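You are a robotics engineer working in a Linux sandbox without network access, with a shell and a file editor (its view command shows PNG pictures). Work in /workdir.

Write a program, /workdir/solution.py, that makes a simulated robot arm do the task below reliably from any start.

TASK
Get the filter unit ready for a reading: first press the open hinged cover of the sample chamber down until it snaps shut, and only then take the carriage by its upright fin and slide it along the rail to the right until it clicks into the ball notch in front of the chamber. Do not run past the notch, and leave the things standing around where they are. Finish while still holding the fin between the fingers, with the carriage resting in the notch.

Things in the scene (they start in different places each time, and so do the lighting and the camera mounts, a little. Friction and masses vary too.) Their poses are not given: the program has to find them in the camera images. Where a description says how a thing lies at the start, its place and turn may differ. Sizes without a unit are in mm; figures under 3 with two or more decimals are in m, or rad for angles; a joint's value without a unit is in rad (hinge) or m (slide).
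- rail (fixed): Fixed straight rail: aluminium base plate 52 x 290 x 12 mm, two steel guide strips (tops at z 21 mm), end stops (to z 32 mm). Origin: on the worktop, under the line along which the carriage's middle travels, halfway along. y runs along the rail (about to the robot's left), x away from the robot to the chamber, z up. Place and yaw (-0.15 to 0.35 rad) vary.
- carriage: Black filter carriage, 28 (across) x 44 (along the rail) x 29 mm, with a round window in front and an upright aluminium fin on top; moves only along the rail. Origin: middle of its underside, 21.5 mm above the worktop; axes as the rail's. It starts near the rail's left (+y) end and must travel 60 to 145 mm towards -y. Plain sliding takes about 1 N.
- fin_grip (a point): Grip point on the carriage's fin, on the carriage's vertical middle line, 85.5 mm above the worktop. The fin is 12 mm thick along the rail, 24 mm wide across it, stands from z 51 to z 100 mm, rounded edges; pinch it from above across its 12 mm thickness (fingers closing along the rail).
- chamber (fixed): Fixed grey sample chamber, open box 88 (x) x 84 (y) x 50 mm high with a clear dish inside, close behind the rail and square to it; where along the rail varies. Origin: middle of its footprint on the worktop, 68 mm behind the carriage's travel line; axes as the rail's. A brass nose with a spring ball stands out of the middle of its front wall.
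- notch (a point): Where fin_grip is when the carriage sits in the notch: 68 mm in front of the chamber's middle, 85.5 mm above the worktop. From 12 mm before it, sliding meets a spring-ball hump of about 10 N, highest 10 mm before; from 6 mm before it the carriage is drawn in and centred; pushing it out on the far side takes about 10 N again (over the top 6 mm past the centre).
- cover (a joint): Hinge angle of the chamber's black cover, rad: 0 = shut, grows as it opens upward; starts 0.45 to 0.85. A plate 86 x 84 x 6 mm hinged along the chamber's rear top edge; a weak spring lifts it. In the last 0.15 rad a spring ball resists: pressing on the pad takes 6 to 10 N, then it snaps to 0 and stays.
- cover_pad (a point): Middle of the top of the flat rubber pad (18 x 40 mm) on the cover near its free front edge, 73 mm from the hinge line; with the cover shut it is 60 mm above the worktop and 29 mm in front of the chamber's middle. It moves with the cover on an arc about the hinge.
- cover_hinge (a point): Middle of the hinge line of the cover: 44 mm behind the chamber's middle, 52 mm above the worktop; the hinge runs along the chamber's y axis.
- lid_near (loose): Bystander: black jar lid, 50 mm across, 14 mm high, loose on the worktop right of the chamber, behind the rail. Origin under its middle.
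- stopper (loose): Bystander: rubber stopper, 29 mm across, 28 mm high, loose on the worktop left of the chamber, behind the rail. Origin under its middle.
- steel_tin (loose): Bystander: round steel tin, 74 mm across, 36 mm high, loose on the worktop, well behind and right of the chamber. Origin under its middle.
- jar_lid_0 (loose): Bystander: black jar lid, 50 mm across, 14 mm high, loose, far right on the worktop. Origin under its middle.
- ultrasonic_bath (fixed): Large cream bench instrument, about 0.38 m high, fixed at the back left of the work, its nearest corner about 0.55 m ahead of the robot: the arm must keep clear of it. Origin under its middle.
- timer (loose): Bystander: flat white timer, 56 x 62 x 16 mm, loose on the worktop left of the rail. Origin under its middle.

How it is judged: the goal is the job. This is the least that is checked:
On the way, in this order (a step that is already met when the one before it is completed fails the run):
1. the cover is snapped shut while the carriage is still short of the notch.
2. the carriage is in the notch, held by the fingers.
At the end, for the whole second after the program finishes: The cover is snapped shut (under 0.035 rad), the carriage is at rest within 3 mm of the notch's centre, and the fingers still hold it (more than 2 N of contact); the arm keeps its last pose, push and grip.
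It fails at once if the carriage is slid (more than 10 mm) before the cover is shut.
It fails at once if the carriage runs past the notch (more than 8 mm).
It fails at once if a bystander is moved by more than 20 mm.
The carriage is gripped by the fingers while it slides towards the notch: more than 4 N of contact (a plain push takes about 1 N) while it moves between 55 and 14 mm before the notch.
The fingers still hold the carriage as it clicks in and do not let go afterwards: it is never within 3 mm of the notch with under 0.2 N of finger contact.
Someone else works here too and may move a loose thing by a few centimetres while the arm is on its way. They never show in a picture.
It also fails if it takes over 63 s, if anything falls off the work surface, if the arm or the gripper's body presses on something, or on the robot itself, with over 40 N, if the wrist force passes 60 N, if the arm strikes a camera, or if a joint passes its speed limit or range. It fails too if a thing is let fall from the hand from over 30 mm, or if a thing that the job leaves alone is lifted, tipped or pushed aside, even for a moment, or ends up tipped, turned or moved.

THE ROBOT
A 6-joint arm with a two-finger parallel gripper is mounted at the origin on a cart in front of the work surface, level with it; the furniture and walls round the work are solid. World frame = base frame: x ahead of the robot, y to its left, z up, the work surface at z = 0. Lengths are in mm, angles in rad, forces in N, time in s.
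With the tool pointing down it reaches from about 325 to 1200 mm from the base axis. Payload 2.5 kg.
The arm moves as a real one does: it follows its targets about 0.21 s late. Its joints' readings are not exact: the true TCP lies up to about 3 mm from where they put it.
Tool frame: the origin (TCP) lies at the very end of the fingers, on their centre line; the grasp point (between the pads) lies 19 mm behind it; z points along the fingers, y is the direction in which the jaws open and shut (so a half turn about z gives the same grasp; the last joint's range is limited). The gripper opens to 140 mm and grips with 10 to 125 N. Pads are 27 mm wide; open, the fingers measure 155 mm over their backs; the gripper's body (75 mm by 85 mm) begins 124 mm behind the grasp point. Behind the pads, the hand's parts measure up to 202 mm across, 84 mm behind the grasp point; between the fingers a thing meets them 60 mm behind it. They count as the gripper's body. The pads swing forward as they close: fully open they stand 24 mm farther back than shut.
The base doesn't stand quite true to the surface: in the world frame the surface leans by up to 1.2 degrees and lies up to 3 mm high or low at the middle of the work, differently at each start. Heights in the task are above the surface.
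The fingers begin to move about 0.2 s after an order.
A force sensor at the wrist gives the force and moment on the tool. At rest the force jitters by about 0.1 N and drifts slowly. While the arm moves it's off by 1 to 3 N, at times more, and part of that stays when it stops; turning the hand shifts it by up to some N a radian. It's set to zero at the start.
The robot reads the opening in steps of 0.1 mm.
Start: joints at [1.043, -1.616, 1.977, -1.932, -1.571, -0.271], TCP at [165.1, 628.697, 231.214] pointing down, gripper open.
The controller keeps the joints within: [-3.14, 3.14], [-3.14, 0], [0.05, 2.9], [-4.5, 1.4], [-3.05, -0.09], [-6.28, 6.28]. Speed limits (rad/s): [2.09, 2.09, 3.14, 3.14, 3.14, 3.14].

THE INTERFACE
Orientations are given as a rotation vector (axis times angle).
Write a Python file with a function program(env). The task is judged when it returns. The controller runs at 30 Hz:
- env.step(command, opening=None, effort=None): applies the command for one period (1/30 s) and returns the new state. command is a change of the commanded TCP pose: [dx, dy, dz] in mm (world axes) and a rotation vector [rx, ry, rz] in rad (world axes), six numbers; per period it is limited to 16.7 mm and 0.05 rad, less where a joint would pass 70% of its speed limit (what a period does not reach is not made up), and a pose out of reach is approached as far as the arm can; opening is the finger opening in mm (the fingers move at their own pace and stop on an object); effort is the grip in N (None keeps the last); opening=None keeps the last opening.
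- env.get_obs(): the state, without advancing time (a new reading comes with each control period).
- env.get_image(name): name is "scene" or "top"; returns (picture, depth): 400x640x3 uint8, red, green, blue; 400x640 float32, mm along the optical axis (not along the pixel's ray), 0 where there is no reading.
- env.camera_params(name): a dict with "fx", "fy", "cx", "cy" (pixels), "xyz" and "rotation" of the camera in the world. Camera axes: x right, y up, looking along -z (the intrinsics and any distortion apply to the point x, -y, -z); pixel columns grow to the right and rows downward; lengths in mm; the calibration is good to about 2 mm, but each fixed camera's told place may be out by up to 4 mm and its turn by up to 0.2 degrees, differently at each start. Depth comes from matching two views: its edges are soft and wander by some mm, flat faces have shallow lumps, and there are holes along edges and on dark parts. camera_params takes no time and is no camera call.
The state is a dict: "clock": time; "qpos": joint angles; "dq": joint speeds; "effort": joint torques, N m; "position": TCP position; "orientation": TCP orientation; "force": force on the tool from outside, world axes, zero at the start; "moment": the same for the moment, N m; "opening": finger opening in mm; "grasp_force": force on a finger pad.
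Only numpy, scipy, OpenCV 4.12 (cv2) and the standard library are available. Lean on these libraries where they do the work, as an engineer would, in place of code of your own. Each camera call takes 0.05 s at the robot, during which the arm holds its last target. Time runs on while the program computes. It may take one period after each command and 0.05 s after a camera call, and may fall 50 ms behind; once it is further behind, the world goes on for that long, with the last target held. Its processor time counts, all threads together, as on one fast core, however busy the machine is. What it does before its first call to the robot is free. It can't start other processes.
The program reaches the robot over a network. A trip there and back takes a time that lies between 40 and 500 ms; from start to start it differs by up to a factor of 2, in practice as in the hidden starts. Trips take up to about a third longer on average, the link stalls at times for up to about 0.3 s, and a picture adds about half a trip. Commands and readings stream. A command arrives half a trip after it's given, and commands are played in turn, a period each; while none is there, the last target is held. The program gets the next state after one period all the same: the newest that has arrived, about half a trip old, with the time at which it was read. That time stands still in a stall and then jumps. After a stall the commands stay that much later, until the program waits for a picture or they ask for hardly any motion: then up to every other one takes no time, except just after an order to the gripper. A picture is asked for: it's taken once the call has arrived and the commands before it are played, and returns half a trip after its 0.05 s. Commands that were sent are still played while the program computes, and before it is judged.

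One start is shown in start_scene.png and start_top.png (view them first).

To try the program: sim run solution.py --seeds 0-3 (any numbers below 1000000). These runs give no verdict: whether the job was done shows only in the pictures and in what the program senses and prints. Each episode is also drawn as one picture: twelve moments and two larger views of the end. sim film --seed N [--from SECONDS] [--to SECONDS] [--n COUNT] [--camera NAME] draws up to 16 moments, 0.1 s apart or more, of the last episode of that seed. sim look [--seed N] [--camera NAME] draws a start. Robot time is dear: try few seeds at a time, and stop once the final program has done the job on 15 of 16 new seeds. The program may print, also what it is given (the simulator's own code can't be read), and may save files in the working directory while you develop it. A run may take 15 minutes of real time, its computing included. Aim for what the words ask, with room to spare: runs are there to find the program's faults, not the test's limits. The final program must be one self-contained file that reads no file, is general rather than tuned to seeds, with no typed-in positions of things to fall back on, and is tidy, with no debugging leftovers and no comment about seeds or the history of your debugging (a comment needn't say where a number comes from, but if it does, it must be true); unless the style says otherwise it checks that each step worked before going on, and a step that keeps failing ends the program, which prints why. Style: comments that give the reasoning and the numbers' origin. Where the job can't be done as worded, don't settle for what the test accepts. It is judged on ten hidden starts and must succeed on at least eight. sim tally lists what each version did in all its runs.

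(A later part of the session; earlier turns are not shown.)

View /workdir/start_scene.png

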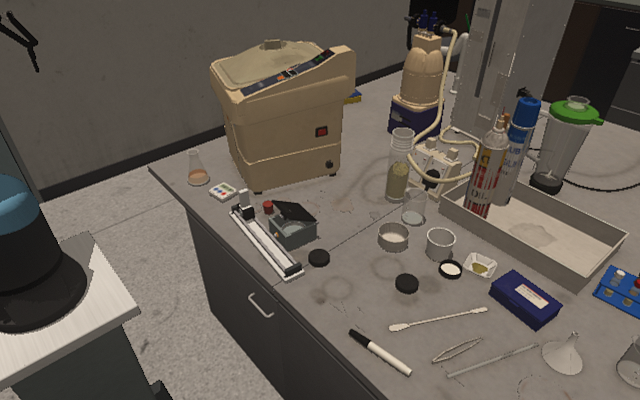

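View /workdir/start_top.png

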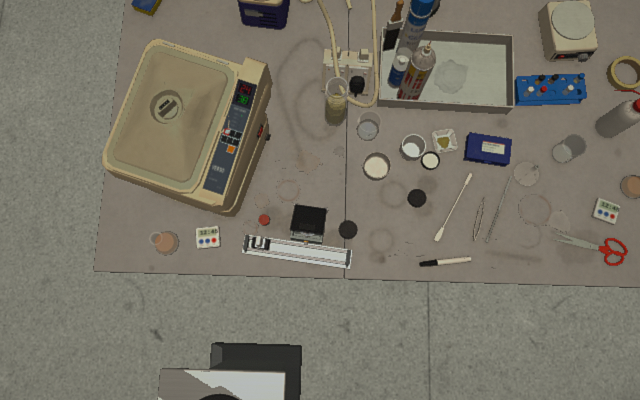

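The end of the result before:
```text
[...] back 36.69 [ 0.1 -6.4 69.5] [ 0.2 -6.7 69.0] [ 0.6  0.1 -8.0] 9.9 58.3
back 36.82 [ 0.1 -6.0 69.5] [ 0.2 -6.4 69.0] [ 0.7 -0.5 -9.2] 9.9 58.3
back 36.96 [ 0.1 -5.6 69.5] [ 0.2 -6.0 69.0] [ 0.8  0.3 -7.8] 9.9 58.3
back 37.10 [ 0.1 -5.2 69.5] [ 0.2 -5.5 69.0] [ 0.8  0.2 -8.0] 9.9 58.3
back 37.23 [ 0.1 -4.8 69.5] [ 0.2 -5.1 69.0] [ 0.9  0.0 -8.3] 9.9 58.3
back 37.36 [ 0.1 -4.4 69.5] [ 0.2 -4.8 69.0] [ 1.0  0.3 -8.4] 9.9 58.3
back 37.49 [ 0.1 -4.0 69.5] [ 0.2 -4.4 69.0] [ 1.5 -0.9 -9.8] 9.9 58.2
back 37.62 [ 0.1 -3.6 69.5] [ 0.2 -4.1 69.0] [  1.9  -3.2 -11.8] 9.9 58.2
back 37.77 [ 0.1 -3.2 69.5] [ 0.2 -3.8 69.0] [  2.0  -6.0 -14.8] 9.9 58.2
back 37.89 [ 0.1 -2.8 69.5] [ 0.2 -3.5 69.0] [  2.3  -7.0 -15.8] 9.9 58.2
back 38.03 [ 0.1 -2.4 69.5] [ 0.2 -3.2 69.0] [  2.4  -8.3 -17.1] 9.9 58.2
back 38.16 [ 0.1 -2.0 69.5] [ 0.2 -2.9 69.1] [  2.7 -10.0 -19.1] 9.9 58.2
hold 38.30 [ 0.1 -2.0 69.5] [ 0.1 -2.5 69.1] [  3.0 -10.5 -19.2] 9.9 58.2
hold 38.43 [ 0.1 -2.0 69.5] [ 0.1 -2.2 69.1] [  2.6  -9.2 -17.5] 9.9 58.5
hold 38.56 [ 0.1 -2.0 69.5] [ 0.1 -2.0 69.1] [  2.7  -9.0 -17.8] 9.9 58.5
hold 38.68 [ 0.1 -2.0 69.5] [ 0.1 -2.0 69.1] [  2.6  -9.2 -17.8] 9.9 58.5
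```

```bash
cd /workdir; cat > solution.py <<'E'
"""Press the sample chamber's cover shut, then slide the filter carriage into its notch.

The top camera finds the rail, the chamber and the carriage. Camera and arm errors add up
to several mm, more than the latch and the notch allow, so both are finished by touch.

Units are mm, rad, N and s. Work is done in the "unit" frame: origin on the worktop under
the notch, x towards the chamber, y along the rail to the left, z normal to the worktop.
"""
import cv2
import numpy as np
from scipy import ndimage, stats
from scipy.spatial.transform import Rotation

DT = 1 / 30

# Sizes from the task description.
PLATE_HALF_WIDTH, PLATE_HALF_LENGTH, PLATE_TOP = 26.0, 145.0, 12.0
CARRIAGE_LENGTH, COVER_WIDTH, FIN_THICKNESS = 44.0, 84.0, 12.0
HINGE_X, HINGE_Z = 68.0 + 44.0, 52.0
PAD_RISE = 60.0 - HINGE_Z       # top of the rubber pad above the hinge, cover shut
FINGER_HALF_WIDTH = 13.5
GRIP_Z = 85.5 - 19.0            # TCP height that puts the grasp point on fin_grip

TRANSIT_Z = 440.0               # 60 above the ultrasonic bath
TRANSIT_RADIUS = 470.0          # and inside its nearest corner, about 550 out
HOVER_Z = 140.0                 # above the fin (100) and the open cover's edge (up to 121)

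PRESS_RADIUS = 78.0             # outer half of the pad (64 to 82 from the hinge): best lever
PRESS_LIMIT = 48.0              # the latch is rated 6 to 10 N, but took over 25 N in trials
LATCH_STROKE = 8.5              # the latch acts over 10 to 12 mm; it has let go by this depth
SHUT_SLOPE = 0.07               # half the slope (0.14) of a cover that only rests on its latch

GRIP_OPENING = 44.0             # 16 mm to spare on either side of the fin
GRIP_FORCE = 30.0               # three times the hump's resistance
SEARCH_MARGIN = 12.0            # worst sum of camera (4 + 5 for its turn) and arm (3) errors
HUMP_TO_NOTCH = 11.7            # measured, from where the hump's resistance reaches 4 N


class Failed(Exception):
    """A step did not work; the message says why."""


class Frame:
    def __init__(self, origin, axes):
        self.origin, self.axes = np.asarray(origin, float), axes

    def to_world(self, p):
        return np.asarray(p, float) @ self.axes.T + self.origin

    def from_world(self, p):
        return (np.asarray(p, float) - self.origin) @ self.axes

    def moved(self, x, y, yaw):
        return Frame(self.to_world([x, y, 0]), self.axes @ turn_about_z(yaw))


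def turn_about_z(angle):
    return Rotation.from_rotvec([0, 0, angle]).as_matrix()


def grid(xs, ys, z):
    x, y = np.meshgrid(xs, ys, indexing="ij")
    return np.stack([x, y, np.full(x.shape, z)], axis=-1)


def in_box(points, low, high):
    return points[np.all((points > low) & (points < high), axis=1)]


# ---------------------------------------------------------------- seeing

class View:
    """Several pictures from one camera, averaged to calm the depth noise and fill holes."""

    def __init__(self, env, name, count=4):
        self.camera = cam = env.camera_params(name)
        self.frame = Frame(cam["xyz"], Rotation.from_rotvec(cam["rotation"]).as_matrix())
        pictures, depths = zip(*[env.get_image(name) for _ in range(count)])
        self.grey = np.mean(pictures, axis=0, dtype=np.float32).mean(axis=2)
        hits = np.count_nonzero(depths, axis=0)
        v, u = np.nonzero(hits)
        d = np.sum(depths, axis=0)[v, u] / hits[v, u]
        self.points = self.frame.to_world(np.column_stack(
            [(u - cam["cx"]) / cam["fx"] * d, (cam["cy"] - v) / cam["fy"] * d, -d]))

    def brightness(self, world_points):
        cam, p = self.camera, self.frame.from_world(world_points)
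        u = cam["cx"] - cam["fx"] * p[..., 0] / p[..., 2]
        v = cam["cy"] + cam["fy"] * p[..., 1] / p[..., 2]
        return ndimage.map_coordinates(self.grey, [v, u], order=1, mode="nearest")


def fit_worktop(points):
    """Frame on the leaning worktop; the narrowing band sheds the things standing on it."""
    p = points[np.abs(points[:, 2]) < 30][::5]
    design = np.column_stack([p[:, :2], np.ones(len(p))])
    keep = np.ones(len(p), bool)
    for band in (15, 8, 5, 4, 4):
        plane = np.linalg.lstsq(design[keep], p[keep, 2], rcond=None)[0]
        keep = np.abs(design @ plane - p[:, 2]) < band
    lean = Rotation.align_vectors([[-plane[0], -plane[1], 1]], [[0, 0, 1]])[0]
    return Frame([0, 0, plane[2]], lean.as_matrix())


def find_rail(view):
    """Rough rail frame: a low strip of the plate's size with little of that height round it."""
    reach = np.hypot(view.points[:, 0], view.points[:, 1])
    points = view.points[(reach > 325) & (reach < 1200) & (view.points[:, 0] > 0)]
    worktop = fit_worktop(points)
    x, y, z = worktop.from_world(points[points[:, 2] > -40]).T
    cell, rim_width = 4.0, 16.0
    bins = [np.arange(x.min(), x.max(), cell), np.arange(y.min(), y.max(), cell)]
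    # The rail stands 12 to 32 high; the limits allow for the depth noise.
    low = np.histogram2d(x, y, bins, weights=(z > 7) & (z < 36))[0]
    low = (low / np.maximum(np.histogram2d(x, y, bins)[0], 1)).astype(np.float32)

    window = grid(np.arange(-28, 29) * cell, np.arange(-44, 45) * cell, 0.0)
    matches = []
    for yaw in np.arange(-0.25, 0.46, 0.025):       # the stated yaw range and 0.1 more
        beyond = (np.abs(window @ turn_about_z(yaw))[..., :2]
                  - [PLATE_HALF_WIDTH, PLATE_HALF_LENGTH]).max(axis=-1)
        plate, rim = beyond < 0, (beyond >= 0) & (beyond < rim_width)
        score = cv2.filter2D(low, -1, plate / plate.sum() - rim / rim.sum(),
                             borderType=cv2.BORDER_CONSTANT)
        i, j = np.unravel_index(score.argmax(), score.shape)
        matches.append((score[i, j], bins[0][i] + cell / 2, bins[1][j] + cell / 2, yaw))
    score, *pose = max(matches)
    if score < 0.45:                                # the rail scores about 0.7
        raise Failed("no rail in the top picture")
    return worktop.moved(*pose)


def align_rail(view, rail):
    """Depth edges wander, so line the frame up on the bright plate's front edge instead."""
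    ys = np.arange(-130, 131, 2.0)
    for span in (10, 4):
        xs = np.arange(-span, span + 0.1, 0.25)
        strip = view.brightness(rail.to_world(grid(xs - PLATE_HALF_WIDTH, ys, PLATE_TOP)))
        edge = xs[ndimage.gaussian_filter(strip, (4, 2), order=(1, 0), mode="nearest").argmax(0)]
        slope, offset = stats.theilslopes(edge, ys, method="joint")[:2]
        on_line = np.abs(edge - slope * ys - offset) < 1.5
        if on_line.mean() < 0.5:
            raise Failed("the rail's front edge is not clear in the top picture")
        slope, offset = np.polyfit(ys[on_line], edge[on_line], 1)
        rail = rail.moved(offset, 0, -np.arctan(slope))
    return rail


def centre_of_black(view, rail, xs, z, guess, width):
    """Middle, along the rail, of a black part of known width, from its two side edges."""
    def level(ys):      # on a log scale, black against shadow outweighs shadow against light
        return np.log(view.brightness(rail.to_world(grid(xs, ys, z))) + 15).mean(axis=0)

    ys, half = guess + np.arange(-8, 8.1, 0.25), width / 2
    contrast = (level(ys + half + 2) - level(ys + half - 2)
                + level(ys - half - 2) - level(ys - half + 2))
    return ys[contrast.argmax()]


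def survey(env):
    """Return the unit frame and the carriage's distance from the notch."""
    view = View(env, "top")
    rail = align_rail(view, find_rail(view))
    points = rail.from_world(view.points)
    fin = in_box(points, [-20, -PLATE_HALF_LENGTH, 72], [20, PLATE_HALF_LENGTH, 110])
    cover = in_box(points, [30, -PLATE_HALF_LENGTH, 56], [HINGE_X, PLATE_HALF_LENGTH, 135])
    if len(fin) < 10 or len(cover) < 100:
        raise Failed("the fin or the cover is missing from the top picture")
    # The carriage is sampled across its shoulders, the cover near its hinge, where its
    # height hardly depends on how far it is open.
    carriage_y = centre_of_black(view, rail, np.arange(-8, 9, 2.0), 45.0,
                                 np.median(fin[:, 1]), CARRIAGE_LENGTH)
    chamber_y = centre_of_black(view, rail, np.arange(85, 106, 2.0), 70.0,
                                np.percentile(cover[:, 1], [3, 97]).mean(), COVER_WIDTH)
    travel = carriage_y - chamber_y
    if not 50 < travel < 155:
        raise Failed(f"the carriage seems {travel:.0f} mm from the notch, not 60 to 145")
    return rail.moved(0, chamber_y, 0), travel


def cover_slope(env, unit):
    """The cover's angle, from the scene camera. A slope is blind to the camera's offset."""
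    points = in_box(unit.from_world(View(env, "scene").points), [38, -32, 45], [102, 32, 125])
    if len(points) < 50:
        raise Failed("the cover is not visible to the scene camera")
    points = points[::1 + len(points) // 400]
    return -np.arctan(stats.theilslopes(points[:, 2], points[:, 0])[0])


def retried(action, *args):
    """Run a camera step, with fresh pictures once more if it fails."""
    try:
        return action(*args)
    except Failed:
        return action(*args)


# ---------------------------------------------------------------- moving

class Arm:
    """Keeps track of the commanded pose; positions and forces are in the unit frame."""

    def __init__(self, env, unit):
        self.env, self.unit = env, unit
        self.state = env.get_obs()
        self.fresh = True               # False while the link stalls and readings stand still
        self.zero = np.zeros(3)
        self.adopt_measured_pose()

    @property
    def position(self):
        return self.unit.from_world(self.state["position"])

    @property
    def force(self):
        return self.state["force"] @ self.unit.axes - self.zero

    def adopt_measured_pose(self):
        self.target = self.position
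        self.rotation = Rotation.from_rotvec(self.state["orientation"])

    def step(self, shift=(0, 0, 0), turn=(0, 0, 0), **gripper):
        before = self.state["clock"]
        self.state = self.env.step(np.r_[self.unit.axes @ shift, turn], **gripper)
        self.fresh = self.state["clock"] > before
        self.target = self.target + shift
        self.rotation = Rotation.from_rotvec(turn) * self.rotation

    def wait(self, seconds):
        for _ in range(round(seconds / DT)):
            self.step()

    def settle(self):
        """Wait out the lag and the link until the arm has reached its target (2 s at most)."""
        for _ in range(60):
            if np.linalg.norm(self.position - self.target) < 0.3:
                return True
            self.step()
        return False

    def tare(self):
        """The sensor shifts with every move, so zero it at rest before each touch."""
        self.settle()
        readings = []
        for _ in range(8):
            self.step()
            readings.append(self.force)
        self.zero = self.zero + np.mean(readings, axis=0)

    def give_way(self, axes, deadband, gain):
        """Shift for one period that yields to the force along the chosen axes."""
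        excess = self.force - np.clip(self.force, -deadband, deadband)
        return np.clip(gain * excess, -6, 6) * DT * np.array(axes) * self.fresh

    def follow(self, path, speed, rotation=None, guard=None):
        """Trace path(0..1), eased in and out, at a peak speed; back off if it bumps."""
        samples = np.array([path(u) for u in np.linspace(0, 1, 20)])
        length = np.linalg.norm(np.diff(samples, axis=0), axis=1).sum()
        turn = np.zeros(3) if rotation is None else (rotation * self.rotation.inv()).as_rotvec()
        periods = int(np.pi / 2 * max(length / speed, np.linalg.norm(turn), 0.25) / DT) + 1
        progress = (1 - np.cos(np.linspace(0, np.pi, periods + 1))) / 2
        for done, u in zip(progress, progress[1:]):
            self.step(path(u) - self.target, turn * (u - done))
            if guard and np.linalg.norm(self.force) > guard:
                self.move(self.position + [0, 0, 15], 250)
                raise Failed("the hand met something where the way should be clear")

    def move(self, goal, speed, guard=None):
        start = self.target
        self.follow(lambda u: start + u * (np.asarray(goal) - start), speed, guard=guard)


def swing_over_unit(arm, goal):
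    """Rise, then swing round the base above the bath, turning the jaws along the rail."""
    unit = arm.unit

    def at(radius, bearing):
        return unit.from_world([radius * np.cos(bearing), radius * np.sin(bearing), TRANSIT_Z])

    start, end = unit.to_world(arm.target), unit.to_world(goal)
    first, last = np.arctan2(start[1], start[0]), np.arctan2(end[1], end[0])
    pointing_down = Rotation.from_matrix(unit.axes @ np.diag([1, -1, -1]))
    # 380 mm/s stays under the controller's 500, beyond which motion would be lost.
    arm.move(at(TRANSIT_RADIUS, first), 380)
    arm.follow(lambda u: at(TRANSIT_RADIUS, first + u * (last - first)), 380, pointing_down)
    arm.move(goal, 380)
    if not arm.settle():                # the controller clipped a command: make it up
        arm.adopt_measured_pose()
        start = arm.target
        arm.follow(lambda u: start + u * (goal - start), 100, pointing_down)
        if not arm.settle():
            raise Failed("the arm did not reach the chamber")


# ---------------------------------------------------------------- the job

def pressing_point(angle):
    """TCP that puts the shut fingertips' front edge on the pad, for a cover angle."""
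    c, s = np.cos(angle), np.sin(angle)
    return np.array([HINGE_X - PRESS_RADIUS * c + PAD_RISE * s + FINGER_HALF_WIDTH, 0,
                     HINGE_Z + PRESS_RADIUS * s + PAD_RISE * c])


def press_cover(arm):
    """Follow the pad's arc, then press through the latch until the cover is on its seat.

    The latch rubs, and a cover let go part-way can stay there, so a drop in force is not
    enough: the seat is the second resistance, a latch stroke below the first.
    """
    widest, angle = 0.95, 0.30      # 0.1 above the widest start; 12 mm above the latch
    arm.tare()
    arm.move(pressing_point(widest), 80, guard=12)
    arm.follow(lambda u: pressing_point(widest + u * (angle - widest)), 45, guard=12)
    arm.tare()
    latch_z, peak, stuck = None, 0.0, 0.0
    while angle > -SEARCH_MARGIN / PRESS_RADIUS and stuck < 1.0:
        push, z = arm.force[2], arm.position[2]
        if latch_z is None and push > 3:
            latch_z = z
        if latch_z is None or z > latch_z - LATCH_STROKE:
            peak = max(peak, push)
        elif push > 6:
            print(f"cover seated {latch_z - z:.1f} mm below the latch, which took {peak:.0f} N")
            return
        stuck += DT * (push > PRESS_LIMIT - 4)
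        # Contact builds about 11 N per mm commanded and is felt 0.35 s late; slowing as
        # the force grows keeps it from overshooting the limit.
        speed = np.clip(0.1 * (PRESS_LIMIT - push), -2, 3.5) * arm.fresh
        previous, angle = angle, angle - speed * DT / PRESS_RADIUS
        arm.step(pressing_point(angle) - pressing_point(previous)
                 + arm.give_way([1, 1, 0], 2, 0.2))
    print(f"the cover's seat was not felt; pressed with up to {peak:.0f} N")


def shut_cover(arm, travel):
    """Press, then check by camera from above the fin, where the hand hides nothing."""
    arm.step(opening=0, effort=40)
    above_pad = np.r_[pressing_point(0.95)[:2], HOVER_Z]
    swing_over_unit(arm, above_pad)
    for attempt in range(2):            # there is time for a second press, not for a third
        if attempt:
            arm.move(above_pad, 200)
        press_cover(arm)
        arm.move(np.r_[arm.target[:2], HOVER_Z], 200)
        arm.move([0, travel, HOVER_Z], 200)
        slope = retried(cover_slope, arm.env, arm.unit)
        print(f"cover seen at {slope:.3f} rad")
        if slope < SHUT_SLOPE:
            return
    raise Failed("the cover does not stay shut, so the carriage is left alone")


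def grip_fin(arm, travel):
    """Pinch the fin. The jaws close slowly and the hand yields along the rail, because the
    carriage may stand so near the end stop that it cannot centre itself between them."""
    arm.step(opening=GRIP_OPENING, effort=GRIP_FORCE)
    for _ in range(60):
        if arm.state["opening"] > GRIP_OPENING - 2:
            break
        arm.step()
    else:
        raise Failed("the fingers did not open")
    arm.tare()
    arm.move([0, travel, GRIP_Z], 70, guard=12)
    arm.tare()
    opening = GRIP_OPENING
    for _ in range(round(6 / DT)):
        if abs(arm.force[1]) < 5:
            opening = max(opening - 16 * DT, 0)
        arm.step(arm.give_way([0, 1, 0], 2, 0.3), opening=opening)
        if opening == 0 and holds_fin(arm):
            print(f"fin held with {arm.state['grasp_force']:.0f} N")
            return
    raise Failed(f"the fin is not between the fingers (opening {arm.state['opening']:.1f} mm)")


def holds_fin(arm):
    return (abs(arm.state["opening"] - FIN_THICKNESS) < 3
            and arm.state["grasp_force"] > GRIP_FORCE / 2)


def slide(arm, distance):
    """One period of sliding towards the notch, yielding across the rail to avoid binding."""
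    if not holds_fin(arm):
        raise Failed("the fin slipped from the fingers")
    if np.linalg.norm(arm.force) > 35:
        arm.move(arm.position, 20)
        raise Failed("the carriage is blocked")
    arm.step(arm.give_way([1, 0, 1], 4, 0.2) - [0, distance, 0])


def creep(arm, speed):
    """Slide slowly; a late link cannot put the target over 3 mm ahead of the readings."""
    lead = arm.position[1] - arm.target[1]
    slide(arm, np.clip(3 - lead, 0, speed * DT) * arm.fresh)
    if arm.state["clock"] > 60:
        raise Failed("time ran out before the carriage reached the notch")


def slide_into_notch(arm):
    """Slide to the hump, creep over it until the notch's far flank is felt, and ease back."""
    search_from = HUMP_TO_NOTCH + SEARCH_MARGIN + 2
    distance = arm.target[1] - search_from
    periods = int(np.pi / 2 * distance / 45 / DT) + 1       # 45 mm/s at the peak
    for share in np.diff((1 - np.cos(np.linspace(0, np.pi, periods + 1))) / 2):
        slide(arm, share * distance)
    arm.wait(0.4)

    # The hump adds 4 N within 1 mm. Comparing with the last second ignores sensor drift.
    recent = [arm.force[1]]
    while arm.force[1] < np.median(recent[-30:]) + 4:
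        recent.append(arm.force[1])
        creep(arm, 4.5)
        if arm.position[1] < HUMP_TO_NOTCH - SEARCH_MARGIN:
            raise Failed("no hump was felt in front of the chamber")
    plain = np.median(recent[-30:])
    expected = arm.position[1] - HUMP_TO_NOTCH

    # The resistance fades as the ball rolls in, and climbs steeply again at the centre.
    while arm.position[1] > expected + 3:
        creep(arm, 3.5)
    lowest = arm.force[1]
    while arm.force[1] < max(lowest, plain) + 3:
        lowest = min(lowest, arm.force[1])
        creep(arm, 2.5)
        if arm.position[1] < expected - 2.5:
            arm.move([arm.target[0], expected, arm.target[2]], 5)
            raise Failed("the notch's far flank was not felt; stopped where it should be")
    centre = arm.position[1] + 0.5      # 3 N bend the fingers by about this much
    arm.move([arm.target[0], centre, arm.target[2]], 5)
    arm.wait(1.0)
    if abs(centre - expected) > 2 or not holds_fin(arm):
        raise Failed("the carriage does not seem to be held in the notch")
    print(f"carriage in the notch: felt {centre:+.1f} mm from where it was seen, "
          f"{centre - expected:+.1f} mm from where the hump put it; "
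          f"{arm.force[1]:+.1f} N left along the rail")


def program(env):
    try:
        unit, travel = retried(survey, env)
        print(f"carriage seen {travel:.1f} mm from the notch")
        arm = Arm(env, unit)
        shut_cover(arm, travel)
        grip_fin(arm, travel)
        slide_into_notch(arm)
    except Failed as reason:
        print(f"stopped: {reason}")
E
cat > mkdev.sh <<'E'
cat solution.py > dev.py
cat >> dev.py <<'F'
import pickle
_log=[]; _D={}
_step=Arm.step
def _s(self,*a,**k):
    import sys
    _step(self,*a,**k); f=sys._getframe(1); names=[]
    while f: names.append(f.f_code.co_name); f=f.f_back
    tag=[n for n in names if n in('press_cover','grip_fin','slide_into_notch','shut_cover')][0][:5]
    _log.append(dict(self.state,cmd=self.unit.to_world(self.target),tag=tag)); _D.update(o=self.unit.origin,ax=self.unit.axes)
Arm.step=_s
_p=program
def program(env):
    _p(env)
    k=int(env.camera_params('top')['xyz'][0]*1000); print('log',k)
    pickle.dump(dict(_D,log=_log,scene=[env.get_image('scene') for i in range(2)],sp=env.camera_params('scene')),open(f'/workdir/data/D{k}.pkl','wb'))
F
E
sh mkdev.sh; sim run dev.py --seeds 0-3
```

```text
seed 0: ran (40.46 s, 0.13 s of it while the program computed)
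  peaks (forces smoothed over 0.04 s; joint_speed as a share of its limit): {'wrist_N': 28.2, 'joint_speed': 0.38}
  printed:
    carriage seen 85.6 mm from the notch
    cover seated 10.6 mm below the latch, which took 25 N
    cover seen at 0.020 rad
    fin held with 29 N
    carriage in the notch: felt +1.3 mm from where it was seen, +0.1 mm from where the hump put it; -0.7 N left along the rail
    log 312825
seed 1: ran (40.27 s, 0.13 s of it while the program computed)
  peaks (forces smoothed over 0.04 s; joint_speed as a share of its limit): {'wrist_N': 26.23, 'joint_speed': 0.38}
  printed:
    carriage seen 107.8 mm from the notch
    cover seated 10.8 mm below the latch, which took 24 N
    cover seen at 0.045 rad
    fin held with 29 N
    carriage in the notch: felt -4.1 mm from where it was seen, -0.0 mm from where the hump put it; -1.8 N left along the rail
    log 337407
seed 2: ran (39.72 s, 0.13 s of it while the program computed)
  peaks (forces smoothed over 0.04 s; joint_speed as a share of its limit): {'wrist_N': 30.42, 'joint_speed': 0.39}
  printed:
    carriage seen 84.5 mm from the notch
    cover seated 10.3 mm below the latch, which took 29 N
    cover seen at -0.034 rad
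    fin held with 29 N
    carriage in the notch: felt -0.1 mm from where it was seen, +0.1 mm from where the hump put it; -0.4 N left along the rail
    log 294184
seed 3: ran (38.52 s, 0.13 s of it while the program computed)
  peaks (forces smoothed over 0.04 s; joint_speed as a share of its limit): {'wrist_N': 26.94, 'joint_speed': 0.39}
  printed:
    carriage seen 94.5 mm from the notch
    cover seated 10.5 mm below the latch, which took 26 N
    cover seen at 0.025 rad
    fin held with 29 N
    carriage in the notch: felt +4.8 mm from where it was seen, +0.1 mm from where the hump put it; -2.3 N left along the rail
    log 286931
seed 0 drawn, picture: /workdir/pics/film_15_0.png
seed 1 drawn, picture: /workdir/pics/film_15_1.png
seed 2 drawn, picture: /workdir/pics/film_15_2.png
seed 3 drawn, picture: /workdir/pics/film_15_3.png
4 run
```

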